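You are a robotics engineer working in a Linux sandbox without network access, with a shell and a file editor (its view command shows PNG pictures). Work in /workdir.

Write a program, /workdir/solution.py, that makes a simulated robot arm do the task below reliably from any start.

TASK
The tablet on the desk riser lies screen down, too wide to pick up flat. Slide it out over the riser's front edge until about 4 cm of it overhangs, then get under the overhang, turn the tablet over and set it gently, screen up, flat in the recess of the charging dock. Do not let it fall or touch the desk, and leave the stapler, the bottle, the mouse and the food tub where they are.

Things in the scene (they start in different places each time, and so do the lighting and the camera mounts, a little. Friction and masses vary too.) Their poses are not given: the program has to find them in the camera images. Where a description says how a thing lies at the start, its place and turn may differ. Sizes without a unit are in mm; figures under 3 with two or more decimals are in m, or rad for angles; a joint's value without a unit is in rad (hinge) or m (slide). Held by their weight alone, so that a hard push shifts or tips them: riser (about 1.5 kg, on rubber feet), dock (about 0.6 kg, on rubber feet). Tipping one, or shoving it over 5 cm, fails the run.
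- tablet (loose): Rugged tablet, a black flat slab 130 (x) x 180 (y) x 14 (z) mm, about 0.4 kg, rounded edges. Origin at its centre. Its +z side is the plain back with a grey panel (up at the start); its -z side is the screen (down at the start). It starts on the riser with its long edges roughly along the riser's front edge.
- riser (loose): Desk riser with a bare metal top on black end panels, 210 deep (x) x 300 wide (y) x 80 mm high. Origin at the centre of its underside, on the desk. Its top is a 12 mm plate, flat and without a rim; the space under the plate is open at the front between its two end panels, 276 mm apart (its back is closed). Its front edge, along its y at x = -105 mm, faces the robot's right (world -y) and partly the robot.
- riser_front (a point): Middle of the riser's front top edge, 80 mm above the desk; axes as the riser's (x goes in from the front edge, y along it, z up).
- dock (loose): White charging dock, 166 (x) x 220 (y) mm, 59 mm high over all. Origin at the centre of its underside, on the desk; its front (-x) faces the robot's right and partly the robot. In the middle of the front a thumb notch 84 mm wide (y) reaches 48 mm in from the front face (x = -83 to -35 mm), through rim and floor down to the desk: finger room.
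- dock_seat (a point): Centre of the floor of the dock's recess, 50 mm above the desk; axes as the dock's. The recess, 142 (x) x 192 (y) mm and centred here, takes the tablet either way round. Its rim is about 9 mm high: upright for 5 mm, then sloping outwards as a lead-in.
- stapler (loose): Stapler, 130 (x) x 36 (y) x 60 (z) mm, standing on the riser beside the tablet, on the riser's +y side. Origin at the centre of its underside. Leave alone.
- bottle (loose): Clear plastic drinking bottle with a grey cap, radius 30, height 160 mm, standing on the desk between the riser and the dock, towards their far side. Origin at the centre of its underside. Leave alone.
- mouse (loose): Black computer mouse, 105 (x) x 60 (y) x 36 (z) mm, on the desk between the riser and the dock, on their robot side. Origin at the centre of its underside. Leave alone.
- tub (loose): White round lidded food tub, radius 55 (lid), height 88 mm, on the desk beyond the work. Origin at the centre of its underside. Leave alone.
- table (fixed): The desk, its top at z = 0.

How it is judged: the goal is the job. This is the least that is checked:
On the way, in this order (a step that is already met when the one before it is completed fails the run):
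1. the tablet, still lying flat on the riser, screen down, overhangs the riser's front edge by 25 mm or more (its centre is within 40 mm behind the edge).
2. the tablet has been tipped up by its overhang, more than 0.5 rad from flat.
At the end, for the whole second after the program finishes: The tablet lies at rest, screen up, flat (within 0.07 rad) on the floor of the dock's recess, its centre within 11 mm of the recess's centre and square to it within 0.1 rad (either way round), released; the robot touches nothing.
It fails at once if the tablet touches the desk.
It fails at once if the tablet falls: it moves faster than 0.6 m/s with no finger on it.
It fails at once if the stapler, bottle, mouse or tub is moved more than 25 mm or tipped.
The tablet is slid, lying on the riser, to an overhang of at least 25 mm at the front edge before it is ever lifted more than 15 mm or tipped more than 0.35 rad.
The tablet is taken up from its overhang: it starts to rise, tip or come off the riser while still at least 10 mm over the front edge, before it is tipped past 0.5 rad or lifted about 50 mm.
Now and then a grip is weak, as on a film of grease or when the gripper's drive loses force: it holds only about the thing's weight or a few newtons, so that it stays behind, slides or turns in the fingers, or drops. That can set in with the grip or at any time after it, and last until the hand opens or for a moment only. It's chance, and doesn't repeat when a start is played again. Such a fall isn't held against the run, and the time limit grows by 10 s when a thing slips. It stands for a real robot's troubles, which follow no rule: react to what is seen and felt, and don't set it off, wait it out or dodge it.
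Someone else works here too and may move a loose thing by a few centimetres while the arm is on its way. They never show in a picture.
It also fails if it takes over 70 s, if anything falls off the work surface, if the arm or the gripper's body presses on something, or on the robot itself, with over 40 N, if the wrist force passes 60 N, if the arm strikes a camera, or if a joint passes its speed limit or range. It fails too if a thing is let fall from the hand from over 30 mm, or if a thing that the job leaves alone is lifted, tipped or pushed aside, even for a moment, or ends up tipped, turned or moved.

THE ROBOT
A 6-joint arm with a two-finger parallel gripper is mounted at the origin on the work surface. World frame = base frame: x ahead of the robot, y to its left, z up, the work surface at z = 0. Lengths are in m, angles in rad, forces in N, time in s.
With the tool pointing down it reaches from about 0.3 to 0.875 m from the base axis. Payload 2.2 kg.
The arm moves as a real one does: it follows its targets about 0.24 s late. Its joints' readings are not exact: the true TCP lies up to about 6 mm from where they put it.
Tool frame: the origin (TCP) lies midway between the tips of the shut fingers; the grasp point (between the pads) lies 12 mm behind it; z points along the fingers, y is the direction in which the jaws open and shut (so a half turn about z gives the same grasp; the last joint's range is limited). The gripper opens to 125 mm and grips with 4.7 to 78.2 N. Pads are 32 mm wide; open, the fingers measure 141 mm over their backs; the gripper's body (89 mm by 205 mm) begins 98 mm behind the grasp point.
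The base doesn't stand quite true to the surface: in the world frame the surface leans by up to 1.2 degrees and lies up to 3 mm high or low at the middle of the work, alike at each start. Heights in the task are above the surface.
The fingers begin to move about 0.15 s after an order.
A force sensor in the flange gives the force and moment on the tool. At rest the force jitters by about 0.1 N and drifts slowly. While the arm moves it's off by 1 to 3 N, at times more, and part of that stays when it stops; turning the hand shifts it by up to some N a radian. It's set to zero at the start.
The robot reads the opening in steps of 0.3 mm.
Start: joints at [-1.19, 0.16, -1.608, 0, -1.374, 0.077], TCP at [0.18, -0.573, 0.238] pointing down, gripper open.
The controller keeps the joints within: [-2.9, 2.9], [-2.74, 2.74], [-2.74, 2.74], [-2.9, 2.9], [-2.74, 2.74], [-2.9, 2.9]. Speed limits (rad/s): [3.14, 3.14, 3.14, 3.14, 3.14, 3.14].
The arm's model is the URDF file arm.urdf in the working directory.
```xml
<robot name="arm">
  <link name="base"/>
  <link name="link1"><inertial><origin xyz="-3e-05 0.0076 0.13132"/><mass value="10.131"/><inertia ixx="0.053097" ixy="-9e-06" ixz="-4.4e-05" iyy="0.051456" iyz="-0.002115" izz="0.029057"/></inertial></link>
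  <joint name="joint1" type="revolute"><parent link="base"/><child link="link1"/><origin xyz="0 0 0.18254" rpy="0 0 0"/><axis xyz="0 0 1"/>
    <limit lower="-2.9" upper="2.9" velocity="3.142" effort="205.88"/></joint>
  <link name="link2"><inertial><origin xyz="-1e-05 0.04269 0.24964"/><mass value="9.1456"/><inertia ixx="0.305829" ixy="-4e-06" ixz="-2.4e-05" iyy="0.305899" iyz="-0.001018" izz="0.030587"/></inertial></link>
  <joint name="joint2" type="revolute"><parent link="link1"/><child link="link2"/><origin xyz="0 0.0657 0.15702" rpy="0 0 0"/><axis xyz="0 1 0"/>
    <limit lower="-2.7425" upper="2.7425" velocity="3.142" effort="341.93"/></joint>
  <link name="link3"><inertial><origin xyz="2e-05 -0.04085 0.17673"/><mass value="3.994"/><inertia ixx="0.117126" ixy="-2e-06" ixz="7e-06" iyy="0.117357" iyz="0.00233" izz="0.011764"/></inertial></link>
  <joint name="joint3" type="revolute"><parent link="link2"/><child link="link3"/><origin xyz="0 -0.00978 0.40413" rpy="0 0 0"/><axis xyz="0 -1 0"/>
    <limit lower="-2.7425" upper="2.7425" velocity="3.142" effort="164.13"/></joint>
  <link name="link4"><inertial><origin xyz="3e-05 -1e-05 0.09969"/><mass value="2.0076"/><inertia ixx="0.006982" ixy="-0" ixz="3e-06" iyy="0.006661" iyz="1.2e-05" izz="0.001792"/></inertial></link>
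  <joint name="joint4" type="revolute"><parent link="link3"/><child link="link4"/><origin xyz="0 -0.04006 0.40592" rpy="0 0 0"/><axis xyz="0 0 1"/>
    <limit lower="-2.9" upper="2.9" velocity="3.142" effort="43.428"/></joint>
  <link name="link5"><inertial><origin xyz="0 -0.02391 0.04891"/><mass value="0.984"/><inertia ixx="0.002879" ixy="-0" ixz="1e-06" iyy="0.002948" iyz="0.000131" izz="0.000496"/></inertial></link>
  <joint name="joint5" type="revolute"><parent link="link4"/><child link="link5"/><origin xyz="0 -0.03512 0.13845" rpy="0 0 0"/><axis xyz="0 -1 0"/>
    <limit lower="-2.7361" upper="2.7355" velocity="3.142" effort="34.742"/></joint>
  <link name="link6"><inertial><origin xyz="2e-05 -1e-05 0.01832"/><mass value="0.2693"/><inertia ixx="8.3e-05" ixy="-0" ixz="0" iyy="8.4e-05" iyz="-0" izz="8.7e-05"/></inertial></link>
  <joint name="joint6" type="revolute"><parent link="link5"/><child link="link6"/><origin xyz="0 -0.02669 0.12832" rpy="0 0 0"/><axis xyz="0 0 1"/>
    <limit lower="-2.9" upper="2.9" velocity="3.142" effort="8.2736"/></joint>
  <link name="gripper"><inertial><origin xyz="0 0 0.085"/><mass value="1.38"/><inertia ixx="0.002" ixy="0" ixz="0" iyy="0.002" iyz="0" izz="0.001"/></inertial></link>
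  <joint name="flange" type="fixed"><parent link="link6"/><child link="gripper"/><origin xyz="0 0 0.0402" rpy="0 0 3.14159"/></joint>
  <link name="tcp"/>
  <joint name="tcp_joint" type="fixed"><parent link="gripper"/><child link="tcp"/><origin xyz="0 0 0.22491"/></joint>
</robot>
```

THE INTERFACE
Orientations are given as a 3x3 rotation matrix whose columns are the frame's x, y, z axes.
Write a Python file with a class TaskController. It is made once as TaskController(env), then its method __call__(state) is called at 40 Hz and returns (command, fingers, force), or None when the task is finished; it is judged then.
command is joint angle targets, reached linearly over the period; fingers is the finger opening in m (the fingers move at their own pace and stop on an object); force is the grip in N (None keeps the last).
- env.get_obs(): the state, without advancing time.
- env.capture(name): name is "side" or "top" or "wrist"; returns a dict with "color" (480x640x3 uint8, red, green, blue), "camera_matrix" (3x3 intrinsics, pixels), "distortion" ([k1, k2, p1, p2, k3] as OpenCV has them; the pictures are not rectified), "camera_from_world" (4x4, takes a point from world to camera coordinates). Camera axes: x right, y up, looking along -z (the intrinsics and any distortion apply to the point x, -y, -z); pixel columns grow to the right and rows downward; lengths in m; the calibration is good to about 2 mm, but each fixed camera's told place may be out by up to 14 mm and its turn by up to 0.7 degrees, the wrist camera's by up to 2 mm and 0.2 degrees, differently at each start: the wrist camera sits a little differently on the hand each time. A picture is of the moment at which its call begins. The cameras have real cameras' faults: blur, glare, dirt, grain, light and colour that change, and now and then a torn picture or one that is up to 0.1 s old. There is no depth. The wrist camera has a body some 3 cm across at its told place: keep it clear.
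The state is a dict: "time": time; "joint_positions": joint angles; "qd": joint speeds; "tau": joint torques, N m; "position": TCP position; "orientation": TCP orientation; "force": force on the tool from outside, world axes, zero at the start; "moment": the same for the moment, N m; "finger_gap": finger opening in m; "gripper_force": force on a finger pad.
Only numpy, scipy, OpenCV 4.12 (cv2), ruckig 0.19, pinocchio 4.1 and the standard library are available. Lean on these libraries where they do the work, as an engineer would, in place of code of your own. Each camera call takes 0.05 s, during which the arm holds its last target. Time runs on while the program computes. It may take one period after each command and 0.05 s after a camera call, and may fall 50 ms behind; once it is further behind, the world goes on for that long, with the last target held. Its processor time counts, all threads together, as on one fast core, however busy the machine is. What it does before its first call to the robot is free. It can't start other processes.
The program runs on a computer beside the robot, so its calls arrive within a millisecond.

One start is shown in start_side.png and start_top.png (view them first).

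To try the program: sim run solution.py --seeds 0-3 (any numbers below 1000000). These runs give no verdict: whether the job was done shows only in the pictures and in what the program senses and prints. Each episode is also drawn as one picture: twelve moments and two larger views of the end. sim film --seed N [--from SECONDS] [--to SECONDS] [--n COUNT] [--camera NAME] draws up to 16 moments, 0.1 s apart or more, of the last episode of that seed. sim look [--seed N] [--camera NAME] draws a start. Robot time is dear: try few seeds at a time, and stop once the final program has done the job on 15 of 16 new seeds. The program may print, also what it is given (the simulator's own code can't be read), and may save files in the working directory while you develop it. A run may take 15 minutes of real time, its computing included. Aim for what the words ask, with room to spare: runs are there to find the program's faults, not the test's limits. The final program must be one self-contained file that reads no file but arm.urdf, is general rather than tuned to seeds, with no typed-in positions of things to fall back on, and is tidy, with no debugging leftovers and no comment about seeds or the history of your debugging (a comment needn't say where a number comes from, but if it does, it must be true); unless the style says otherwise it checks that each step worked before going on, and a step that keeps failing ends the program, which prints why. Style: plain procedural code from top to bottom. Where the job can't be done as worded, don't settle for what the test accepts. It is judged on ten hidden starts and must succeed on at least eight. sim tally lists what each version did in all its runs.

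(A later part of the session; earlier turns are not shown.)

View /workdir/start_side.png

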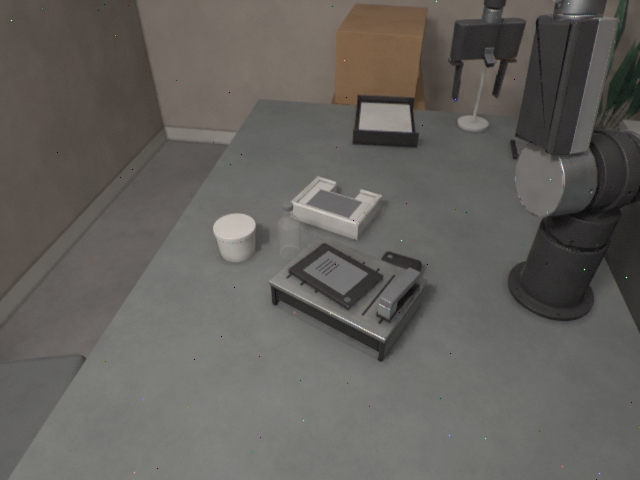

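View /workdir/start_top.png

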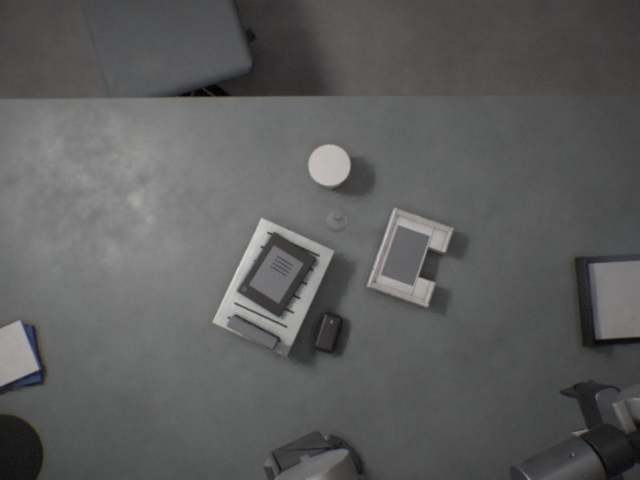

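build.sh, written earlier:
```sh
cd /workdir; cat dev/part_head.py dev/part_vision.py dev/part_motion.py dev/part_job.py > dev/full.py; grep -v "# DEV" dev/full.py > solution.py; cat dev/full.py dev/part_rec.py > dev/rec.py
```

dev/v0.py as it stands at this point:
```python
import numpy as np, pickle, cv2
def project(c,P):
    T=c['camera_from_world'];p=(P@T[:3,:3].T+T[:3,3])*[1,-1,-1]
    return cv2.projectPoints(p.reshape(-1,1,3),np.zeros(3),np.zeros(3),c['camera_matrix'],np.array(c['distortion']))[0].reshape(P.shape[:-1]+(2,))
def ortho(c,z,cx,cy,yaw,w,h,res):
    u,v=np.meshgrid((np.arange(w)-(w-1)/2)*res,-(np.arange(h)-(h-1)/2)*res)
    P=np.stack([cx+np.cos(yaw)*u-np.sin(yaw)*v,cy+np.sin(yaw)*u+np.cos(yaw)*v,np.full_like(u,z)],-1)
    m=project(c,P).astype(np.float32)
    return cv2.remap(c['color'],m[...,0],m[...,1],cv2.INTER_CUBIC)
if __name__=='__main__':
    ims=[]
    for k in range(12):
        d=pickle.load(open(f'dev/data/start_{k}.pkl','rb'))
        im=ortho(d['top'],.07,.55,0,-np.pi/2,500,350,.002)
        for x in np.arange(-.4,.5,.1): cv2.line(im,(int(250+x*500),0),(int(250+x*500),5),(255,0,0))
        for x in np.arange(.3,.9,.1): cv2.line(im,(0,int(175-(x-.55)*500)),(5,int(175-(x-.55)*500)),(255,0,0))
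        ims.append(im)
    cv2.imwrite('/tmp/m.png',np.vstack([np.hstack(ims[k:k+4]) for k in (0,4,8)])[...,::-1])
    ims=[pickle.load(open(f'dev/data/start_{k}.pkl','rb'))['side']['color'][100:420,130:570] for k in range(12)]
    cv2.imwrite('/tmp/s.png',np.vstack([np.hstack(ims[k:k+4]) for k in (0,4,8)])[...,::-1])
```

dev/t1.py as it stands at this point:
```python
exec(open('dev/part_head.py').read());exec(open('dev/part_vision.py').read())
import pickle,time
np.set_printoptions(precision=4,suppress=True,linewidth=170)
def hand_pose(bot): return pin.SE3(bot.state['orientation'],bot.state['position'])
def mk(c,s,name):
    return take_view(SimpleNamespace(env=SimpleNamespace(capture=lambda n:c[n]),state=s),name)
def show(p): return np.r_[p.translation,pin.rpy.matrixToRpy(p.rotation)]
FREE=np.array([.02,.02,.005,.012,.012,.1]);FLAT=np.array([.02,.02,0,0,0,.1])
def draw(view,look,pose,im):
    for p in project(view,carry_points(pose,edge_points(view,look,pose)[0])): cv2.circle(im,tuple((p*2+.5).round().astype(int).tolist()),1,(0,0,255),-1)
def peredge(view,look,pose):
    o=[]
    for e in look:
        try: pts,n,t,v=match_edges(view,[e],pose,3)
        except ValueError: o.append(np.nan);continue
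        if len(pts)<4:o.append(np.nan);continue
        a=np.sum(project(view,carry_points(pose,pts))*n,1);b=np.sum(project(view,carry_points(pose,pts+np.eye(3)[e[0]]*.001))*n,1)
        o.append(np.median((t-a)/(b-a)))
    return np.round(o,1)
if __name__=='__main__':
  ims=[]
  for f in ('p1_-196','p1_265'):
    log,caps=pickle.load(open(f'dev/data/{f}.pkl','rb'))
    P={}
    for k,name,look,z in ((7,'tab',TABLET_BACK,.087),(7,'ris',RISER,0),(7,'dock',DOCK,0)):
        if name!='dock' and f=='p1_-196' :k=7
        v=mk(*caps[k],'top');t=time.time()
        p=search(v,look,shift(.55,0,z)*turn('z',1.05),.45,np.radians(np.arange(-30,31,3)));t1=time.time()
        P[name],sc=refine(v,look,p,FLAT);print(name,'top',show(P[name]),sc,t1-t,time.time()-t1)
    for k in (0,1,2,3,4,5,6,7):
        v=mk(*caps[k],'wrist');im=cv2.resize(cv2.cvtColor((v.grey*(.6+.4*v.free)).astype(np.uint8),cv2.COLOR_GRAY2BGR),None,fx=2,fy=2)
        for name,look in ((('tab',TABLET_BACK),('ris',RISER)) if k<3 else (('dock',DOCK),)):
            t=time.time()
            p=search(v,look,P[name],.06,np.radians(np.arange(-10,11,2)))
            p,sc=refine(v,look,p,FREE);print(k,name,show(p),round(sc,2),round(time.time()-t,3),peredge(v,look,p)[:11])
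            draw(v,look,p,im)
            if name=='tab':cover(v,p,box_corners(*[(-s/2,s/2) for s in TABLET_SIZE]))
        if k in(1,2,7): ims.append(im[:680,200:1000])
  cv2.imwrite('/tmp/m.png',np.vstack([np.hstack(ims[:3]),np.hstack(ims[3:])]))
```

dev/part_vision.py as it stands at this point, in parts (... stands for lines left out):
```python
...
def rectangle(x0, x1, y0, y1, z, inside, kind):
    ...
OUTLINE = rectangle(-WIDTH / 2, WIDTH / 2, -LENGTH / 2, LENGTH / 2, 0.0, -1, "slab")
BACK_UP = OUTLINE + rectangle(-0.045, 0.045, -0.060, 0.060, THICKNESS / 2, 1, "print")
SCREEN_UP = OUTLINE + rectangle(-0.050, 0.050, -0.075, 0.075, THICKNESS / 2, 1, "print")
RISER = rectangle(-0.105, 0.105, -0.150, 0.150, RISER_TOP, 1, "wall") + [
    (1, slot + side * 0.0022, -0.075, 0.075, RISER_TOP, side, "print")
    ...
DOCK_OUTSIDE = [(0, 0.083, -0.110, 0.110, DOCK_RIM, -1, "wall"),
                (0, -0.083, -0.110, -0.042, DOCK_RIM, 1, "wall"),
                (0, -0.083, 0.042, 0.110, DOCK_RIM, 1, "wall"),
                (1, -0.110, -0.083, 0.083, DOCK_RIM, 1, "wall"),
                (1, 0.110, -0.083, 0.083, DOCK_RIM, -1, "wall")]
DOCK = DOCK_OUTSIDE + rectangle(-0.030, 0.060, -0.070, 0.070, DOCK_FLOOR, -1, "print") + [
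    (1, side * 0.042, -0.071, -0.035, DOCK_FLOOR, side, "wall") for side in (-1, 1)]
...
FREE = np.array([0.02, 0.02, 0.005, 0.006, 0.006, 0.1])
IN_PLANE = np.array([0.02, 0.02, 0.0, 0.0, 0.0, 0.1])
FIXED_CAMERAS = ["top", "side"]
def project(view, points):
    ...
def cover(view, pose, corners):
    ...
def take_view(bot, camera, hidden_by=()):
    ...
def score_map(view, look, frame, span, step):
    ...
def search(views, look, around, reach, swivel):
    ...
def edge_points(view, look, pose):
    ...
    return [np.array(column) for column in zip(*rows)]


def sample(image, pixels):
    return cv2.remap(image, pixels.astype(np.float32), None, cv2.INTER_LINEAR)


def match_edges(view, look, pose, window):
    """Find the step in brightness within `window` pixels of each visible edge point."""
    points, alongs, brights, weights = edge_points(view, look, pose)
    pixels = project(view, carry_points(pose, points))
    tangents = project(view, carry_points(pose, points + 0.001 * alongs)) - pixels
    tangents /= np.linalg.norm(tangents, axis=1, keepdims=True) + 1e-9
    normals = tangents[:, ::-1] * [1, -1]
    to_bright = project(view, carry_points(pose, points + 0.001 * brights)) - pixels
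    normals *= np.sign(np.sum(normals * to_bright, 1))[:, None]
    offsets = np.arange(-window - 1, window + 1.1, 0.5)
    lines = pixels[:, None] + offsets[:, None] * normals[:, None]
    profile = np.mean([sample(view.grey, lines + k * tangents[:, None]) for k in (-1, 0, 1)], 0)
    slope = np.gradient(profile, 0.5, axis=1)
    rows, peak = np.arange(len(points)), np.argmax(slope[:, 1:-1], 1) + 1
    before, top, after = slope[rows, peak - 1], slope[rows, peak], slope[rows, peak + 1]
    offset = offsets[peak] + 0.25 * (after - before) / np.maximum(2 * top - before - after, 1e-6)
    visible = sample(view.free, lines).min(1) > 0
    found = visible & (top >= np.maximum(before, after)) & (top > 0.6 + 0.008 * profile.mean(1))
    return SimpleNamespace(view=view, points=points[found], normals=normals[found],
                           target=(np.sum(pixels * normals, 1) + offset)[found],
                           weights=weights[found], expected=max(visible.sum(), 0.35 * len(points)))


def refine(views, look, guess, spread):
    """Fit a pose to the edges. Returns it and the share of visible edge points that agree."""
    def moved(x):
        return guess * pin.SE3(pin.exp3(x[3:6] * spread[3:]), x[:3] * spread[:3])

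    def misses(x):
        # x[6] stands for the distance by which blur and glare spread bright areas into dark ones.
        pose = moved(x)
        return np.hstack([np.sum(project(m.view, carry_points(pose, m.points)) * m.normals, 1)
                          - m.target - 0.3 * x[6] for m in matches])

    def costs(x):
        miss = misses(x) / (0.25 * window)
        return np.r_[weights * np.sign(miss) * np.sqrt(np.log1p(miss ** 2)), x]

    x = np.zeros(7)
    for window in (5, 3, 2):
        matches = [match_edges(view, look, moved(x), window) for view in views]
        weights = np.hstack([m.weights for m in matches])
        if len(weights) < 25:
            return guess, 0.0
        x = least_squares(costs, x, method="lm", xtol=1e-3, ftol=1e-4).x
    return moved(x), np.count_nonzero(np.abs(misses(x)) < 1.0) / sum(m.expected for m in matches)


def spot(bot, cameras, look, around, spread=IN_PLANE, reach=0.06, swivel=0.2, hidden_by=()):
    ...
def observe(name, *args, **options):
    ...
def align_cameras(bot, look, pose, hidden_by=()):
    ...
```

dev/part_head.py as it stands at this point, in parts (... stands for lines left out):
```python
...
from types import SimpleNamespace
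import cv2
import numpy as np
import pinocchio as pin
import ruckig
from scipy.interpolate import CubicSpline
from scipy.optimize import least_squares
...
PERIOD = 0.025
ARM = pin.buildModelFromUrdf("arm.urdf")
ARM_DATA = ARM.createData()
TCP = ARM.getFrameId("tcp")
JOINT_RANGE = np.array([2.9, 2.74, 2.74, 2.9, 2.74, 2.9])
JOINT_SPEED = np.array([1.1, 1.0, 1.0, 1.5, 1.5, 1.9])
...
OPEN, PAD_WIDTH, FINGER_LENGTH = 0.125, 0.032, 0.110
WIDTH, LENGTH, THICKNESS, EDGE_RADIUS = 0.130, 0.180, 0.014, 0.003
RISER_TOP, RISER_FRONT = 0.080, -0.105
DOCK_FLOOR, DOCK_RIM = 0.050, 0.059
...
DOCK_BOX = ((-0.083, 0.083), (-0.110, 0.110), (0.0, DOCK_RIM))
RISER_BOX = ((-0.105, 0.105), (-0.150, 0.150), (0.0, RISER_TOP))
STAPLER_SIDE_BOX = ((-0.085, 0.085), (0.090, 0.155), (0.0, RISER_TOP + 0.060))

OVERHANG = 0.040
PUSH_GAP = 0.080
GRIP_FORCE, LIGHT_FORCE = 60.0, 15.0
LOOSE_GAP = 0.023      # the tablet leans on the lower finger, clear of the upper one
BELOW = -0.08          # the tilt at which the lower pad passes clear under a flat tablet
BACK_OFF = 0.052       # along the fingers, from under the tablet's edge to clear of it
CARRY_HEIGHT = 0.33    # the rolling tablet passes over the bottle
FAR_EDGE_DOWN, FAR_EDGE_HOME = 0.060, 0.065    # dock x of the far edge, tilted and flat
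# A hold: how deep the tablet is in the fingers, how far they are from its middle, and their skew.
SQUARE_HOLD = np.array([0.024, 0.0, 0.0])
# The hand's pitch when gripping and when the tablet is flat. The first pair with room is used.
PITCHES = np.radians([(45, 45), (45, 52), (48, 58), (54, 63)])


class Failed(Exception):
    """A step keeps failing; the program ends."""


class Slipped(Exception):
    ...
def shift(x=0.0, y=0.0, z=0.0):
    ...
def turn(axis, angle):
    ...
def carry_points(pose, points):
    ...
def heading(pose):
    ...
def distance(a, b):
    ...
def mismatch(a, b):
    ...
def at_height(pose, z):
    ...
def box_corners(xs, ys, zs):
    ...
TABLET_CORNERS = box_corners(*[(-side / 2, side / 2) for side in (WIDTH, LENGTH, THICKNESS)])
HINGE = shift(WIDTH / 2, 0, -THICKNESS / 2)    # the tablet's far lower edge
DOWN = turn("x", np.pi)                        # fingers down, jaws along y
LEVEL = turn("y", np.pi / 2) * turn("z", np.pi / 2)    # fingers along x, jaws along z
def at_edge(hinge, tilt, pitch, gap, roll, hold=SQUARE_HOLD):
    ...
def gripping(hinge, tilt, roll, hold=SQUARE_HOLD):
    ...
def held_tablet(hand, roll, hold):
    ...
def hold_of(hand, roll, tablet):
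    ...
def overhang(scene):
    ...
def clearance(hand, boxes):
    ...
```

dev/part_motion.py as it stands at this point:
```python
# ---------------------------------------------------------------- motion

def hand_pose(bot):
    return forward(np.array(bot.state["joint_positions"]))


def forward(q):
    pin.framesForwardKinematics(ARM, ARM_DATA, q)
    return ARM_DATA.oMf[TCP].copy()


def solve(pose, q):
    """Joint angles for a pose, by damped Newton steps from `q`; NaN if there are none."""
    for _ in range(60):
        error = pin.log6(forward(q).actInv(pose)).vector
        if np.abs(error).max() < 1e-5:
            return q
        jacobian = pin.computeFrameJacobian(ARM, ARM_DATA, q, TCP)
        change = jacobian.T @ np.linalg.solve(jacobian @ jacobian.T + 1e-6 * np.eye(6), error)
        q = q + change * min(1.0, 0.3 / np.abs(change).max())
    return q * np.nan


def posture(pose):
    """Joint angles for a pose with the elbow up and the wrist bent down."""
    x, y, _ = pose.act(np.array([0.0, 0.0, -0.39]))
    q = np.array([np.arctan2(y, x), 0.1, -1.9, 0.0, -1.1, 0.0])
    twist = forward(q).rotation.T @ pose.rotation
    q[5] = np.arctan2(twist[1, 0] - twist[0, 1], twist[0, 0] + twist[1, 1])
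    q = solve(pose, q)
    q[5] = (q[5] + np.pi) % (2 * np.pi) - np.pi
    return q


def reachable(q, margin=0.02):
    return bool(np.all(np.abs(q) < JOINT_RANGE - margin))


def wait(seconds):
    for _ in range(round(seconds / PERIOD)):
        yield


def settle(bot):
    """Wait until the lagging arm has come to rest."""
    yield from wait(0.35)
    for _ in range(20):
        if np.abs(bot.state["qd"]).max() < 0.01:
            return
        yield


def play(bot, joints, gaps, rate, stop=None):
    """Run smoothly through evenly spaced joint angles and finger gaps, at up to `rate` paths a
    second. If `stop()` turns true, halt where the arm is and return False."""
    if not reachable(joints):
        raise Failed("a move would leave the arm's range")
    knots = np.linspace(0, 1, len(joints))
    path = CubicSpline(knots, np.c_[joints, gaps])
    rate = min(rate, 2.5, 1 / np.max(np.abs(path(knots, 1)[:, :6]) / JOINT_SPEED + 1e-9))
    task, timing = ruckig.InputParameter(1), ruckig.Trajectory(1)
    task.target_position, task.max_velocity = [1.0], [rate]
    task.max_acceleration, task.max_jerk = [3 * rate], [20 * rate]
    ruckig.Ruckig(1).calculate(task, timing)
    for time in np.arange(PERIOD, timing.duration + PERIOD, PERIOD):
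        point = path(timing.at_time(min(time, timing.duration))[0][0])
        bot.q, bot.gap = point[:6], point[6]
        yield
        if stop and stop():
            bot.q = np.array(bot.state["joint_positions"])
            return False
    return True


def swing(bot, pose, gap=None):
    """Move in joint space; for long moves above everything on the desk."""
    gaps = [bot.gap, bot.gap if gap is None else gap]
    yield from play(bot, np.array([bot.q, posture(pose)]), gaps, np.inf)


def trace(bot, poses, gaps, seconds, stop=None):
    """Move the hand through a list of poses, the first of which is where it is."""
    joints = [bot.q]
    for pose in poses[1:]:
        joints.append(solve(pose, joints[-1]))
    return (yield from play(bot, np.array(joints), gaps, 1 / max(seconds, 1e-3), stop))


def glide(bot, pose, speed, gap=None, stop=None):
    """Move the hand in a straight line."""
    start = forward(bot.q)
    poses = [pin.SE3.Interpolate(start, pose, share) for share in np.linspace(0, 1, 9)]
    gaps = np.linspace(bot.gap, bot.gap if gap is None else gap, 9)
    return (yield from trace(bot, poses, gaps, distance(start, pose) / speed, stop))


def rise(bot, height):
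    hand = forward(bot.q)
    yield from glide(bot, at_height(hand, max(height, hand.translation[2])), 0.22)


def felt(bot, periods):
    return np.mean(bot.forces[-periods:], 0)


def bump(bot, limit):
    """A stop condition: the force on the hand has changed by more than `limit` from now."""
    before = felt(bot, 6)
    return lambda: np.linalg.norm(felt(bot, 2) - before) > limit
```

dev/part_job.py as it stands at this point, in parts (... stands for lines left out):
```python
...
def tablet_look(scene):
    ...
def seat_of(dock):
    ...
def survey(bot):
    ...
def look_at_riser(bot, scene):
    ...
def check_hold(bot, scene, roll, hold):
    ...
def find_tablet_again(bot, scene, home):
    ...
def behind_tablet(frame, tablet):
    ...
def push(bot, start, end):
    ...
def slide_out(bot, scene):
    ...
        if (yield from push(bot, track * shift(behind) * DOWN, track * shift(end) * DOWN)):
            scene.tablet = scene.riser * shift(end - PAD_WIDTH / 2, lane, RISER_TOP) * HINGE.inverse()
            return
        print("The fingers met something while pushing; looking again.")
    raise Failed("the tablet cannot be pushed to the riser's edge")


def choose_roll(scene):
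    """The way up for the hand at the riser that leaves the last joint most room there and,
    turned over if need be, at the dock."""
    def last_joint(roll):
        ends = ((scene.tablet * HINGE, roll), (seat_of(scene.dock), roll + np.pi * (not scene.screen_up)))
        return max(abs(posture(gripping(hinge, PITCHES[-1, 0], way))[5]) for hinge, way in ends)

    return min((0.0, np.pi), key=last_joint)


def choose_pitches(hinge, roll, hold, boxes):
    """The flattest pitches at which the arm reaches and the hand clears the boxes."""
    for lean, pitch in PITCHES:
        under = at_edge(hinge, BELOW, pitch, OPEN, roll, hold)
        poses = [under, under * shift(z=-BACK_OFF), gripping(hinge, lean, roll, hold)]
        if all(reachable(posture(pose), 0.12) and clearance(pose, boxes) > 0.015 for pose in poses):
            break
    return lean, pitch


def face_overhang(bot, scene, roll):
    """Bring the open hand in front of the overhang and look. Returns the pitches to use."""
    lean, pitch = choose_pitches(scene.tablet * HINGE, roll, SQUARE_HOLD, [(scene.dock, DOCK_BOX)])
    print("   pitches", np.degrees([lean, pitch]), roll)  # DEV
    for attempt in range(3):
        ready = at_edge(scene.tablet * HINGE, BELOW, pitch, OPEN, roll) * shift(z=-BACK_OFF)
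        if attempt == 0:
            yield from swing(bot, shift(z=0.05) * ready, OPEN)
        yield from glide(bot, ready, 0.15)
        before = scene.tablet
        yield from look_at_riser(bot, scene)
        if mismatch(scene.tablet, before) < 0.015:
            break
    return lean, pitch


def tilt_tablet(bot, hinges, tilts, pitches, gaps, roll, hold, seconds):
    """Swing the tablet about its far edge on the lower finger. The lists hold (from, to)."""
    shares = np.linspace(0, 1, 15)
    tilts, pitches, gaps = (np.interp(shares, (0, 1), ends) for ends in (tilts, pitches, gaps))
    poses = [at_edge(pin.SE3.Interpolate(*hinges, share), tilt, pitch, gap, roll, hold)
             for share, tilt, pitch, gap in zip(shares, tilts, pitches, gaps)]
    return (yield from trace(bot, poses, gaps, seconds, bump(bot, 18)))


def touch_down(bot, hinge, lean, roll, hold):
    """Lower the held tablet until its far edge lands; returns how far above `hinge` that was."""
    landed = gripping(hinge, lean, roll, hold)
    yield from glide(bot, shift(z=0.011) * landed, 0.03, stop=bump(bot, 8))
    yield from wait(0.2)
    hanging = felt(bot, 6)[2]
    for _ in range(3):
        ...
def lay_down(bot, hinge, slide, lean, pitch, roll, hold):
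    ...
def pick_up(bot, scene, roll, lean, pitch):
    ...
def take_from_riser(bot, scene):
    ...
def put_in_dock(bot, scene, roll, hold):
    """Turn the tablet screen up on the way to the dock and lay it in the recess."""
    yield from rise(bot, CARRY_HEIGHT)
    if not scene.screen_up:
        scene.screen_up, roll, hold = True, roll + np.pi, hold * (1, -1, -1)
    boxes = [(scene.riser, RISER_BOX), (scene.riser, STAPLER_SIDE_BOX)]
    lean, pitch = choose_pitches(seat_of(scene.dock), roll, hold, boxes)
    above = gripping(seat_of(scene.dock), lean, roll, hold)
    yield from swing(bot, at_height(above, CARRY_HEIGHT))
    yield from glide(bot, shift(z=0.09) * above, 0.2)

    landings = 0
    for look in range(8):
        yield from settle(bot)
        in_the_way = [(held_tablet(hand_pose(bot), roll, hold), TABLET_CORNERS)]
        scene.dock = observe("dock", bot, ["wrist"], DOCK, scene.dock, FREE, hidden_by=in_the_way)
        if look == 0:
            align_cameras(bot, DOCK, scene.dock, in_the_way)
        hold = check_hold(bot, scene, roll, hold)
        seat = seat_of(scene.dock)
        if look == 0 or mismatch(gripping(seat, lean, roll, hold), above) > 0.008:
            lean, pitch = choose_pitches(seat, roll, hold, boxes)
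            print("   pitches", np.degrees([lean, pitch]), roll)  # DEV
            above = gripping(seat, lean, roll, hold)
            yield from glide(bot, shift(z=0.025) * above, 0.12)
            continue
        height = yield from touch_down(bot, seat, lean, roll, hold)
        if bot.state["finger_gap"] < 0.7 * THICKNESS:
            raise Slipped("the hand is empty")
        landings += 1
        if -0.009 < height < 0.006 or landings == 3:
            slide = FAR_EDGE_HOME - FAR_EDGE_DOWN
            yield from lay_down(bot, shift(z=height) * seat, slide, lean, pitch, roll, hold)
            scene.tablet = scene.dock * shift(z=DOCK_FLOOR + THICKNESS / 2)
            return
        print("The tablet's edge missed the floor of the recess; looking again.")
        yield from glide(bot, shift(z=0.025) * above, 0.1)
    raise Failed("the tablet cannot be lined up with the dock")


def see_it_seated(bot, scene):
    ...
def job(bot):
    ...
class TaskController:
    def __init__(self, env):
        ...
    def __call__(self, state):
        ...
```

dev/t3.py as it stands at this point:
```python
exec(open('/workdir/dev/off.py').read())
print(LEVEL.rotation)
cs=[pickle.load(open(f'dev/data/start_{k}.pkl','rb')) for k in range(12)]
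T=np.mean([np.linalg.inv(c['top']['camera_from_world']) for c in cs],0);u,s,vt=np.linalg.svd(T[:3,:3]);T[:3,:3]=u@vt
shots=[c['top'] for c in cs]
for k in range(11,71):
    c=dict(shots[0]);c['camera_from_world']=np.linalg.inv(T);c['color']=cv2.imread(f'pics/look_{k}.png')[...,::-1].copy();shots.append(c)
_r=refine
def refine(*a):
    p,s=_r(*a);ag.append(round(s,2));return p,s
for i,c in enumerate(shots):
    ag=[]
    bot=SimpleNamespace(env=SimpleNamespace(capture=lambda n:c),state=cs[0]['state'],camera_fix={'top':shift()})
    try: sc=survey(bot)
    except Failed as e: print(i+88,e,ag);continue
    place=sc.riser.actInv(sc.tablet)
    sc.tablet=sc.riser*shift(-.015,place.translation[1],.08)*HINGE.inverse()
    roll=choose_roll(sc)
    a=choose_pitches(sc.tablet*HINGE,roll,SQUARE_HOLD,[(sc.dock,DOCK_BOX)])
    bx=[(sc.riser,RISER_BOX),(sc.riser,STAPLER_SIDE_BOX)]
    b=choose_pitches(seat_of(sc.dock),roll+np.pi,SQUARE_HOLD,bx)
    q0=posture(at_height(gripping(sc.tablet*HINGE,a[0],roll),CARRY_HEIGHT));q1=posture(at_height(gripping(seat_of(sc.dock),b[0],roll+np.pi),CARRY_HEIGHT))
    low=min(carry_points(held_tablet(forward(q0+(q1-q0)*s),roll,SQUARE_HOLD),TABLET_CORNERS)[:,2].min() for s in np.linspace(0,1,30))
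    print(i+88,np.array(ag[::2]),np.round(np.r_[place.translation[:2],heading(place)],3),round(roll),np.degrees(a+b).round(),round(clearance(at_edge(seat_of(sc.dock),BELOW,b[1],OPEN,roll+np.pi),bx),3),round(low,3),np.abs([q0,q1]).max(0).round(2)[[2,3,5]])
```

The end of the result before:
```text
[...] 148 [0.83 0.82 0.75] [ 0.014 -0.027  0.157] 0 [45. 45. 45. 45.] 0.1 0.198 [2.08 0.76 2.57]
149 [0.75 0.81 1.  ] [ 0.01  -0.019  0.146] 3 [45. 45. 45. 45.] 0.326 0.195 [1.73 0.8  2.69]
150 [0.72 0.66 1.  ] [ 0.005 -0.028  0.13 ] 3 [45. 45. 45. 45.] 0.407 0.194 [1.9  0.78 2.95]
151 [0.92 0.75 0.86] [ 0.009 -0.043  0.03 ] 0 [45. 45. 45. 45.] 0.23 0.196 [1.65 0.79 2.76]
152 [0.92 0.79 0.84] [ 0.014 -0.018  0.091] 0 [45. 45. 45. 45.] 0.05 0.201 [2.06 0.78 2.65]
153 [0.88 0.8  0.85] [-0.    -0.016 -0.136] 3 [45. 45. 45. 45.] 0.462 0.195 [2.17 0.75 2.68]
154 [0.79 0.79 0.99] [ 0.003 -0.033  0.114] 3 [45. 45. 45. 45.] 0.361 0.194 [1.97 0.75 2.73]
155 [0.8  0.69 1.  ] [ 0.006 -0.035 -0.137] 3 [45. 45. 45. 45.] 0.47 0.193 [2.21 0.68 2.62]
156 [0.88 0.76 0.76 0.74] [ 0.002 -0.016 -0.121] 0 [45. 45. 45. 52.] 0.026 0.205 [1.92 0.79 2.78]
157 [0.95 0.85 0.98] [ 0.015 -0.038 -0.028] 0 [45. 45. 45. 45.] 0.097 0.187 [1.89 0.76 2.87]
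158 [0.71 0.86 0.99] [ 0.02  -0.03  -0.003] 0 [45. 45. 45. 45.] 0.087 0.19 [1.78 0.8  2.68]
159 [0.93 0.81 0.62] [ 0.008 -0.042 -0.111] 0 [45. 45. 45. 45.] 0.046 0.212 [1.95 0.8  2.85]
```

```bash
cd /workdir; cat > dev/t4.py <<'E'
exec(open('/workdir/dev/t3.py').read().split("_r=refine")[0])
ims=[]
for i in (98,101,115,117,121,127,142,146,114,108,159,92):
    c=shots[i-88]
    bot=SimpleNamespace(env=SimpleNamespace(capture=lambda n:c),state=cs[0]['state'],camera_fix={'top':shift()})
    sc=survey(bot);v=take_view(bot,'top')
    im=cv2.resize(c['color'][...,::-1],None,fx=3,fy=3,interpolation=cv2.INTER_CUBIC)
    for look,p in ((RISER,sc.riser),(BACK_UP,sc.tablet)):
        for u in project(v,carry_points(p,edge_points(v,look,p)[0])): cv2.circle(im,tuple((u*3+1).round().astype(int).tolist()),0,(0,0,255),-1)
    ims.append(cv2.getRectSubPix(im,(480,480),tuple(project(v,sc.riser.translation+[0,0,.08])*3)))
cv2.imwrite('/tmp/m.png',np.vstack([np.hstack(ims[k:k+4]) for k in (0,4,8)]))
E
python3 dev/t4.py
```

View /tmp/m.png

```text
[[ 0. -0.  1.]
 [ 1.  0.  0.]
 [-0.  1.  0.]]
```

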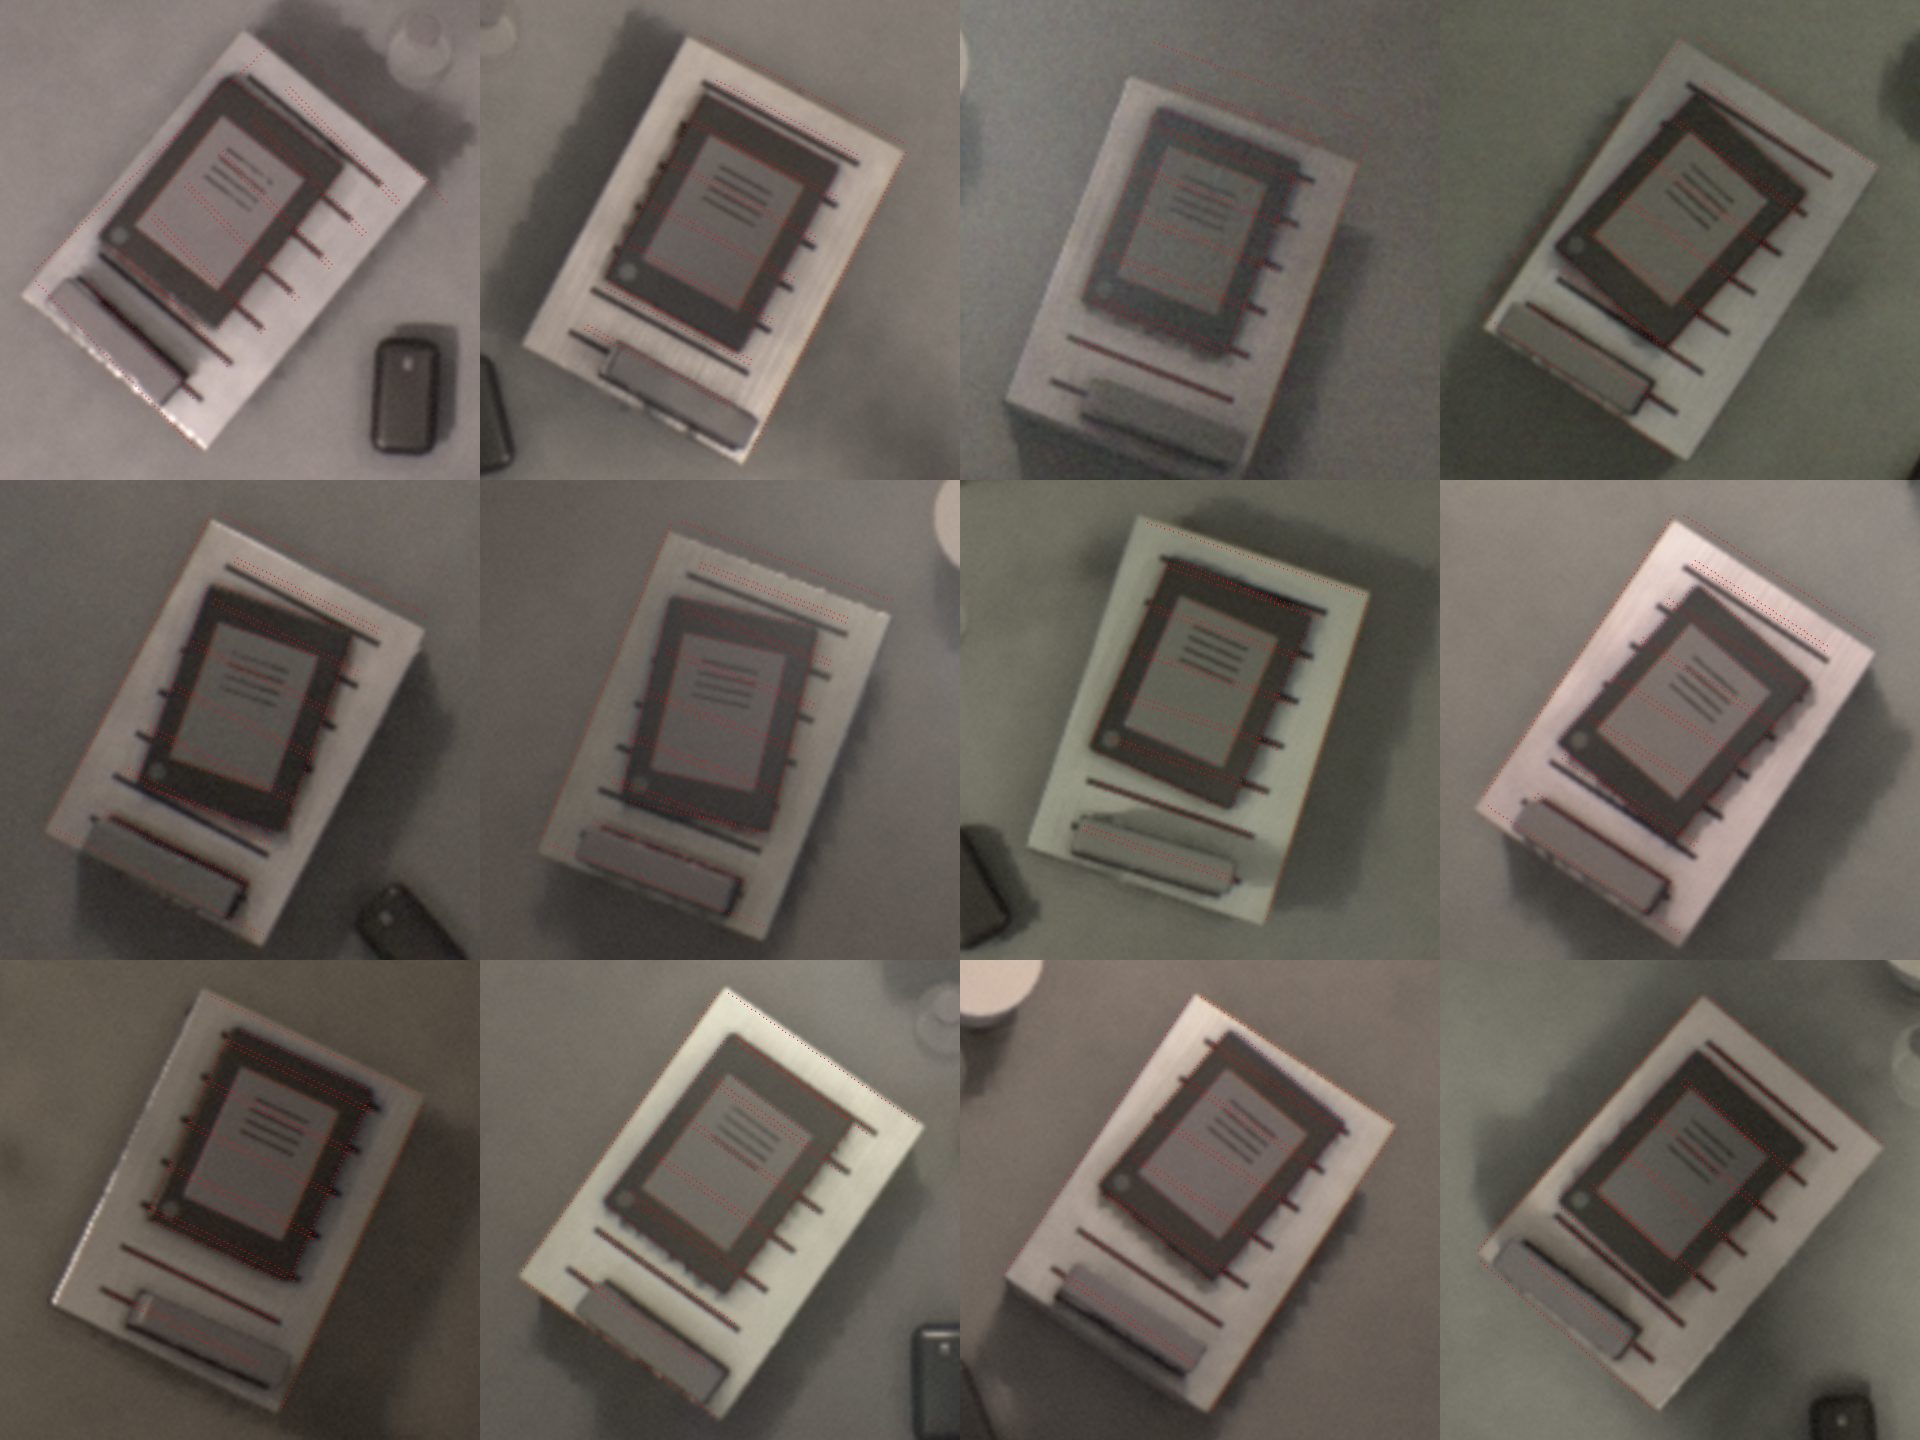

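```bash
cd /workdir; python3 - <<'E'
s=open('dev/part_vision.py').read()
s=s.replace('''def match_edges(view, look, pose, window):
    """Find the step in brightness within `window` pixels of each visible edge point."""
''','''def match_edges(view, look, pose, reach):
    """Find the step in brightness within about `reach` m of each visible edge point."""
    window = np.clip(round(reach * view.matrix[0, 0] / (view.from_world * pose).translation[2]), 2, 6)
''')
s=s.replace('''                           weights=weights[found], expected''','''                           weights=weights[found], scales=np.full(found.sum(), 0.25 * window),
                           expected''')
s=s.replace("miss = misses(x) / (0.25 * window)","miss = misses(x) / scales")
s=s.replace('''    for window in (5, 3, 2):
        matches = [match_edges(view, look, moved(x), window) for view in views]
''','''    for reach in (0.005, 0.003, 0.002):
        matches = [match_edges(view, look, moved(x), reach) for view in views]
        scales = np.hstack([m.scales for m in matches])
''')
open('dev/part_vision.py','w').write(s)

s=open('dev/part_head.py').read()
s=s.replace("CARRY_HEIGHT = 0.33","CARRY_HEIGHT = 0.36").replace("(54, 63)])","(52, 63), (55, 69)])")
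open('dev/part_head.py','w').write(s)

s=open('dev/part_motion.py').read()
s=s.replace('''def wait(seconds)''','''def raised(pose, height):
    """The pose lifted to a height, and rolled as far as it takes to keep the last joint in range."""
    q = solve(at_height(pose, max(height, pose.translation[2])), posture(pose))
    q[5] = np.clip(q[5], -2.8, 2.8)
    return forward(q)


def wait(seconds)''')
s=s.replace('''    hand = forward(bot.q)
    yield from glide(bot, at_height(hand, max(height, hand.translation[2])), 0.22)''','''    yield from glide(bot, raised(forward(bot.q), height), 0.22)''')
open('dev/part_motion.py','w').write(s)

s=open('dev/part_job.py').read()
a=s.index("def choose_roll");b=s.index("def face_overhang")
s=s[:a]+'''def choose_pitches(hinge, roll, hold, boxes):
    """The flattest pitches at which the arm reaches and the hand clears the boxes, or else the
    steepest at which it reaches."""
    fallback = PITCHES[-1]
    for lean, pitch in PITCHES:
        under = at_edge(hinge, BELOW, pitch, OPEN, roll, hold)
        poses = [under, under * shift(z=-BACK_OFF), gripping(hinge, lean, roll, hold)]
        if all(reachable(posture(pose), 0.1) for pose in poses):
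            if all(clearance(pose, boxes) > 0.015 for pose in poses):
                return lean, pitch
            fallback = lean, pitch
    return fallback


def pitches_at_riser(scene, roll):
    return choose_pitches(scene.tablet * HINGE, roll, SQUARE_HOLD, [(scene.dock, DOCK_BOX)])


def pitches_at_dock(scene, roll, hold):
    boxes = [(scene.riser, RISER_BOX), (scene.riser, STAPLER_SIDE_BOX)]
    return choose_pitches(seat_of(scene.dock), roll, hold, boxes)


def choose_roll(scene):
    """The way up for the hand at the riser that suits the last joint there and, turned over if
    need be, at the dock."""
    def cost(roll):
        dock_roll = roll if scene.screen_up else roll + np.pi
        ends = [(scene.tablet * HINGE, roll, pitches_at_riser(scene, roll)),
                (seat_of(scene.dock), dock_roll, pitches_at_dock(scene, dock_roll, SQUARE_HOLD))]
        twist = max(abs(posture(gripping(hinge, lean, way))[5]) for hinge, way, (lean, _) in ends)
        return twist + 3 * sum(pitch for _, _, (_, pitch) in ends)

    return min((0.0, np.pi), key=cost)


'''+s[b:]
s=s.replace("choose_pitches(scene.tablet * HINGE, roll, SQUARE_HOLD, [(scene.dock, DOCK_BOX)])\n    print","pitches_at_riser(scene, roll)\n    print")
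s=s.replace('''    boxes = [(scene.riser, RISER_BOX), (scene.riser, STAPLER_SIDE_BOX)]
    lean, pitch = choose_pitches(seat_of(scene.dock), roll, hold, boxes)
''','''    lean, pitch = pitches_at_dock(scene, roll, hold)
''').replace("lean, pitch = choose_pitches(seat, roll, hold, boxes)","lean, pitch = pitches_at_dock(scene, roll, hold)")
s=s.replace('''at_height(above, CARRY_HEIGHT))
    yield from glide(bot, shift(z=0.09) * above, 0.2)''','''raised(above, CARRY_HEIGHT))
    yield from glide(bot, raised(above, above.translation[2] + 0.09), 0.2)''')
s=s.replace("yield from swing(bot, shift(z=0.05) * ready, OPEN)","yield from swing(bot, raised(ready, ready.translation[2] + 0.05), OPEN)")
open('dev/part_job.py','w').write(s)
s=open('dev/t3.py').read()
s=s.replace("at_height(","raised(")
open('dev/t3.py','w').write(s)
E
sh dev/build.sh; python3 dev/t3.py
```

```text
[[ 0. -0.  1.]
 [ 1.  0.  0.]
 [-0.  1.  0.]]
88 [0.74 0.79 0.87] [ 0.003 -0.034 -0.022] 0 [45. 45. 45. 45.] 0.141 0.215 [2.24 0.71 2.74]
89 [0.84 0.79 0.75] [ 0.001 -0.021 -0.053] 0 [45. 45. 45. 45.] 0.076 0.237 [1.99 0.73 2.79]
90 [0.71 0.83 1.  ] [ 0.014 -0.028 -0.019] 3 [45. 45. 45. 45.] 0.337 0.224 [1.94 0.79 2.8 ]
91 [0.75 0.82 0.81] [ 0.021 -0.02   0.116] 3 [45. 45. 45. 45.] 0.299 0.244 [2.08 0.74 2.8 ]
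92 [0.91 0.73 0.65] [ 0.012 -0.018 -0.028] 3 [45. 45. 45. 45.] 0.268 0.223 [2.05 0.78 2.8 ]
93 [0.92 0.75 0.93] [ 0.003 -0.043 -0.156] 3 [45. 45. 45. 45.] 0.274 0.22 [2.02 0.77 2.8 ]
94 [0.81 0.8  0.84] [ 0.022 -0.025 -0.019] 0 [45. 45. 45. 45.] 0.103 0.228 [2.16 0.71 2.72]
95 [0.9  0.83 0.84] [ 0.01  -0.036 -0.078] 0 [45. 45. 45. 45.] 0.204 0.224 [1.67 0.76 2.8 ]
96 [0.93 0.81 0.93] [ 0.01  -0.038 -0.1  ] 3 [45. 45. 45. 45.] 0.379 0.214 [1.94 0.76 2.8 ]
97 [0.79 0.81 0.97] [ 0.01  -0.03  -0.159] 0 [45. 45. 48. 58.] 0.017 0.218 [1.91 0.72 2.76]
98 [0.9  0.8  0.74] [ 0.022 -0.02   0.021] 3 [45. 45. 45. 45.] 0.306 0.244 [2.12 0.77 2.67]
99 [0.98 0.82 0.86] [ 0.014 -0.034  0.054] 3 [45. 45. 45. 45.] 0.368 0.225 [1.98 0.77 2.8 ]
100 [0.83 0.78 0.92] [ 0.005 -0.015  0.043] 3 [45. 45. 45. 45.] 0.414 0.264 [2.08 0.74 2.8 ]
101 [0.8  0.55 1.  ] [ 0.007 -0.023 -0.016] 0 [45. 45. 45. 45.] 0.027 0.229 [1.92 0.77 2.76]
102 [0.94 0.77 1.  ] [ 0.006 -0.041  0.091] 3 [45. 45. 45. 45.] 0.292 0.264 [2.08 0.78 2.8 ]
103 [0.9  0.65 1.  ] [ 0.01  -0.031 -0.024] 0 [45. 45. 45. 45.] 0.14 0.258 [1.79 0.78 2.8 ]
104 [0.83 0.8  1.  ] [ 0.016 -0.044  0.078] 3 [45. 45. 45. 45.] 0.239 0.22 [1.94 0.79 2.8 ]
105 [0.79 0.68 0.99] [ 0.006 -0.029 -0.1  ] 3 [45. 45. 45. 45.] 0.419 0.219 [1.98 0.74 2.8 ]
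106 [0.82 0.83 0.84] [ 0.002 -0.026  0.154] 0 [45. 45. 45. 45.] 0.031 0.232 [1.86 0.75 2.8 ]
107 [0.97 0.82 0.74] [ 0.018 -0.037 -0.139] 3 [45. 45. 45. 45.] 0.476 0.247 [1.95 0.77 2.7 ]
108 [0.64 0.71 1.  ] [ 0.013 -0.03  -0.035] 3 [45. 45. 45. 45.] 0.397 0.249 [2.16 0.77 2.56]
109 [0.9  0.79 0.99] [ 0.022 -0.015  0.052] 0 [45. 45. 45. 45.] 0.318 0.219 [2.13 0.73 2.8 ]
110 [0.9  0.8  0.98] [ 0.01 -0.03 -0.14] 0 [45. 45. 45. 45.] 0.079 0.23 [1.64 0.79 2.8 ]
111 [0.87 0.78 0.89] [ 0.004 -0.034 -0.133] 3 [45. 45. 45. 45.] 0.264 0.22 [1.75 0.79 2.73]
112 [0.79 0.75 0.92] [ 0.017 -0.044  0.15 ] 3 [45. 45. 45. 45.] 0.38 0.206 [2.27 0.77 2.8 ]
113 [0.93 0.83 0.74] [ 0.016 -0.029 -0.062] 3 [45. 45. 45. 45.] 0.277 0.223 [1.82 0.79 2.8 ]
114 [0.53 0.65 1.  ] [ 0.004 -0.042  0.018] 0 [45. 45. 45. 45.] 0.253 0.269 [2.16 0.72 2.76]
115 [0.59 0.65 1.  ] [ 0.012 -0.003 -0.018] 0 [45. 45. 45. 45.] 0.199 0.277 [2.05 0.75 2.8 ]
116 [0.73 0.64 1.  ] [ 0.01  -0.037  0.146] 3 [45. 45. 45. 45.] 0.487 0.231 [1.86 0.77 2.8 ]
117 [0.93 0.82 1.  ] [ 0.012 -0.02  -0.157] 3 [45. 45. 45. 45.] 0.443 0.248 [2.01 0.76 2.8 ]
118 [0.71 0.81 0.95] [ 0.02  -0.043  0.052] 0 [45. 45. 45. 45.] 0.019 0.223 [1.49 0.79 2.8 ]
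119 [0.96 0.72 0.9 ] [ 0.02  -0.041 -0.097] 3 [45. 45. 45. 45.] 0.464 0.235 [1.98 0.77 2.8 ]
120 [0.96 0.86 0.87] [ 0.014 -0.043 -0.047] 3 [45. 45. 45. 45.] 0.284 0.23 [1.85 0.79 2.8 ]
121 [0.76 0.75 0.91] [ 0.002 -0.022  0.146] 3 [45. 45. 45. 45.] 0.418 0.27 [2.24 0.77 2.8 ]
122 [0.94 0.82 0.85] [ 0.022 -0.043  0.053] 3 [45. 45. 45. 45.] 0.27 0.227 [2.02 0.78 2.8 ]
123 [0.83 0.84 0.84] [ 0.019 -0.029  0.108] 0 [45. 45. 45. 45.] 0.093 0.211 [1.86 0.78 2.8 ]
124 [0.78 0.82 0.94] [ 0.007 -0.036  0.151] 0 [45. 45. 45. 45.] 0.037 0.215 [1.65 0.78 2.79]
125 [0.83 0.82 0.99] [ 0.003 -0.027 -0.09 ] 3 [45. 45. 45. 45.] 0.282 0.23 [1.86 0.75 2.8 ]
126 [0.87 0.77 0.96] [ 0.004 -0.021 -0.123] 3 [45. 45. 45. 45.] 0.588 0.235 [1.79 0.76 2.76]
127 [0.86 0.85 0.97] [ 0.002 -0.018  0.145] 3 [45. 45. 45. 45.] 0.44 0.226 [1.83 0.78 2.8 ]
128 [0.93 0.8  0.88] [ 0.008 -0.018  0.103] 0 [45. 45. 55. 69.] 0.001 0.216 [1.42 0.77 2.8 ]
129 [0.81 0.77 0.71] [ 0.006 -0.039 -0.147] 0 [45. 45. 45. 45.] 0.023 0.26 [2.18 0.77 2.61]
130 [0.93 0.77 0.84] [-0.001 -0.031  0.066] 0 [45. 45. 45. 45.] 0.147 0.212 [1.84 0.73 2.76]
131 [0.95 0.78 0.96] [ 0.019 -0.021  0.071] 3 [45. 45. 45. 45.] 0.25 0.223 [1.88 0.78 2.8 ]
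132 [0.85 0.75 1.  ] [ 0.008 -0.015 -0.091] 0 [45. 45. 45. 45.] 0.232 0.264 [1.97 0.77 2.72]
133 [0.79 0.77 0.71] [ 0.015 -0.021 -0.084] 3 [45. 45. 45. 45.] 0.39 0.277 [2.12 0.78 2.73]
134 [0.7  0.84 0.84] [ 0.007 -0.027 -0.147] 0 [45. 45. 45. 45.] 0.102 0.214 [1.9  0.74 2.74]
135 [0.72 0.82 0.7 ] [ 0.013 -0.028 -0.123] 3 [45. 45. 45. 45.] 0.45 0.241 [1.95 0.79 2.79]
136 [0.86 0.74 0.98] [ 0.016 -0.029 -0.12 ] 3 [45. 45. 45. 45.] 0.207 0.232 [1.95 0.79 2.8 ]
137 [0.9  0.83 0.85] [ 0.012 -0.019  0.102] 3 [45. 45. 45. 45.] 0.554 0.238 [1.92 0.75 2.8 ]
138 [0.91 0.82 0.72] [ 0.014 -0.034 -0.092] 3 [45. 45. 45. 45.] 0.306 0.226 [1.87 0.79 2.8 ]
139 [0.93 0.82 0.89] [ 0.018 -0.042 -0.116] 0 [45. 52. 45. 45.] 0.381 0.246 [2.33 0.79 2.18]
140 [0.78 0.68 0.99] [ 0.019 -0.044 -0.157] 3 [45. 45. 45. 45.] 0.459 0.219 [1.94 0.76 2.8 ]
141 [0.79 0.66 0.97] [ 0.018 -0.023 -0.14 ] 0 [45. 45. 45. 45.] 0.179 0.197 [1.97 0.76 2.8 ]
142 [0.69 0.56 0.99] [ 0.012 -0.03  -0.091] 0 [45. 45. 45. 45.] 0.07 0.251 [1.97 0.74 2.77]
143 [0.67 0.6  1.  ] [ 0.001 -0.036 -0.059] 3 [45. 45. 45. 45.] 0.452 0.232 [1.99 0.78 2.8 ]
144 [0.98 0.85 1.  ] [ 0.003 -0.04  -0.108] 0 [45. 45. 45. 52.] 0.023 0.227 [2.   0.78 2.8 ]
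145 [0.88 0.75 0.99] [ 0.02  -0.037 -0.075] 3 [45. 45. 45. 45.] 0.273 0.232 [2.02 0.78 2.7 ]
146 [0.85 0.68 0.85] [ 0.001 -0.017 -0.126] 3 [45. 45. 45. 45.] 0.433 0.243 [2.09 0.74 2.7 ]
147 [0.9  0.84 0.77] [ 0.002 -0.027 -0.158] 0 [45. 45. 45. 52.] 0.018 0.223 [1.76 0.78 2.8 ]
148 [0.83 0.82 0.75] [ 0.014 -0.027  0.157] 0 [45. 45. 45. 45.] 0.1 0.227 [2.03 0.74 2.61]
149 [0.75 0.81 1.  ] [ 0.01  -0.019  0.146] 3 [45. 45. 45. 45.] 0.326 0.225 [1.69 0.79 2.73]
150 [0.72 0.65 1.  ] [ 0.005 -0.028  0.13 ] 3 [45. 45. 45. 45.] 0.407 0.224 [1.86 0.78 2.8 ]
151 [0.91 0.75 0.86] [ 0.009 -0.043  0.03 ] 0 [45. 45. 45. 45.] 0.23 0.226 [1.61 0.78 2.79]
152 [0.92 0.79 0.84] [ 0.014 -0.018  0.091] 0 [45. 45. 45. 45.] 0.05 0.231 [2.02 0.77 2.68]
153 [0.88 0.8  0.85] [-0.    -0.016 -0.136] 3 [45. 45. 45. 45.] 0.462 0.224 [2.12 0.74 2.71]
154 [0.79 0.79 0.99] [ 0.003 -0.033  0.114] 3 [45. 45. 45. 45.] 0.361 0.224 [1.93 0.73 2.76]
155 [0.8  0.69 1.  ] [ 0.006 -0.035 -0.137] 3 [45. 45. 45. 45.] 0.47 0.222 [2.17 0.68 2.66]
156 [0.89 0.76 0.74] [ 0.002 -0.016 -0.121] 0 [45. 45. 45. 52.] 0.026 0.235 [1.88 0.79 2.8 ]
157 [0.95 0.85 0.98] [ 0.015 -0.038 -0.028] 0 [45. 45. 45. 45.] 0.097 0.217 [1.85 0.76 2.8 ]
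158 [0.71 0.86 0.99] [ 0.02  -0.03  -0.003] 0 [45. 45. 45. 45.] 0.087 0.22 [1.74 0.79 2.72]
159 [0.93 0.81 0.62] [ 0.008 -0.042 -0.111] 0 [45. 45. 45. 45.] 0.046 0.242 [1.91 0.79 2.8 ]
```

```bash
cd /workdir; sim run dev/rec.py --seeds 2,9,128,139
```

```text
seed 2: ran (44.9 s, 0.17 s of it while the program computed)
  peaks (forces smoothed over 0.04 s; joint_speed as a share of its limit): {'wrist_N': 4.34, 'joint_speed': 0.6}; upsets: ['dock was moved 19 mm at 27.7 s']
  printed:
       pitches [45. 45.] 3.141592653589793
       overhang 0.0403
       hold [ 0.0231 -0.0015  0.0045]
       hold [ 0.02   -0.0006 -0.0053]
       pitches [45. 45.] 6.283185307179586
       hold [ 0.0197 -0.     -0.0054]
       pitches [45. 45.] 6.283185307179586
       hold [ 0.0202  0.0007 -0.0051]
       landed [ 0.0007  0.0002 -0.0025] 5.238974773728079
       final [0.0037 0.001  0.057 ] -0.004
    The tablet lies screen up in the dock.
    log 7830
seed 9: ran (44.38 s, 0.28 s of it while the program computed)
  peaks (forces smoothed over 0.04 s; joint_speed as a share of its limit): {'wrist_N': 4.27, 'joint_speed': 0.61}; upsets: ['dock was moved 22 mm at 28.7 s']
  printed:
       pitches [45. 45.] 0.0
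       overhang 0.0319
       hold [ 0.0233  0.0003 -0.0013]
       hold [ 0.0193 -0.0031  0.0021]
       pitches [48. 58.] 3.141592653589793
       hold [ 0.0201 -0.0023  0.0021]
       pitches [55. 69.] 3.141592653589793
       hold [ 0.0201 -0.0018  0.0019]
       landed [0.0006 0.001  0.0011] 6.03690691037695
    Stopped: the cameras cannot find the tablet.
    log 24408
seed 128: ran (42.53 s, 0.16 s of it while the program computed)
  peaks (forces smoothed over 0.04 s; joint_speed as a share of its limit): {'wrist_N': 4.96, 'joint_speed': 0.6}
  printed:
       pitches [45. 45.] 0.0
       overhang 0.0953
       hold [ 0.0231  0.0009 -0.0072]
       hold [ 0.0207 -0.0041  0.0078]
       pitches [55. 69.] 3.141592653589793
       hold [ 0.0213 -0.0028  0.0061]
       landed [ 0.0008  0.0003 -0.0012] 6.612100192096758
       final [ 0.0022 -0.0025  0.057 ] -0.004
    The tablet lies screen up in the dock.
    log 887
seed 139: stopped at 66.75 s: the program stopped with an error, or used up its computing time (66.75 s, 0.23 s of it while the program computed)
  peaks (forces smoothed over 0.04 s; joint_speed as a share of its limit): {'wrist_N': 4.95, 'joint_speed': 0.6}
  printed:
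    Traceback (most recent call last):
      File "/workdir/dev/rec.py", line 869, in __call__
        _pickle.dump((s.log, s.caps), open(f'/workdir/dev/data/r{key}.pkl', 'wb')); print('log', key); open(f'/workdir/dev/data/r{key}.txt','w').write('\n'.join(_fits))
        ~~~~~~~~~~~~^^^^^^^^^^^^^^^^^^^^^^^^^^^^^^^^^^^^^^^^^^^^^^^^^^^^^^^^^^^^^^
    OSError: [Errno 27] File too large
       pitches [48. 58.] 0.0
       overhang 0.0223
    The overhang is too short; pushing again.
       pitches [45. 52.] 0.0
       overhang 0.0216
    The overhang is too short; pushing again.
       pitches [45. 52.] 0.0
       overhang 0.0575
       hold [ 0.0224 -0.0003 -0.007 ]
       hold [ 0.0199 -0.001   0.0015]
       pitches [45. 45.] 3.141592653589793
       hold [ 0.021  -0.0008  0.0067]
       landed [0.0006 0.0001 0.0022] 5.533402287924475
       final [0.0032 0.     0.057 ] -0.008
    The tablet lies screen up in the dock.
seed 2 drawn, picture: /workdir/pics/film_20_2.png
seed 9 drawn, picture: /workdir/pics/film_20_9.png
seed 128 drawn, picture: /workdir/pics/film_20_128.png
seed 139 drawn, picture: /workdir/pics/film_20_139.png
4 run
```

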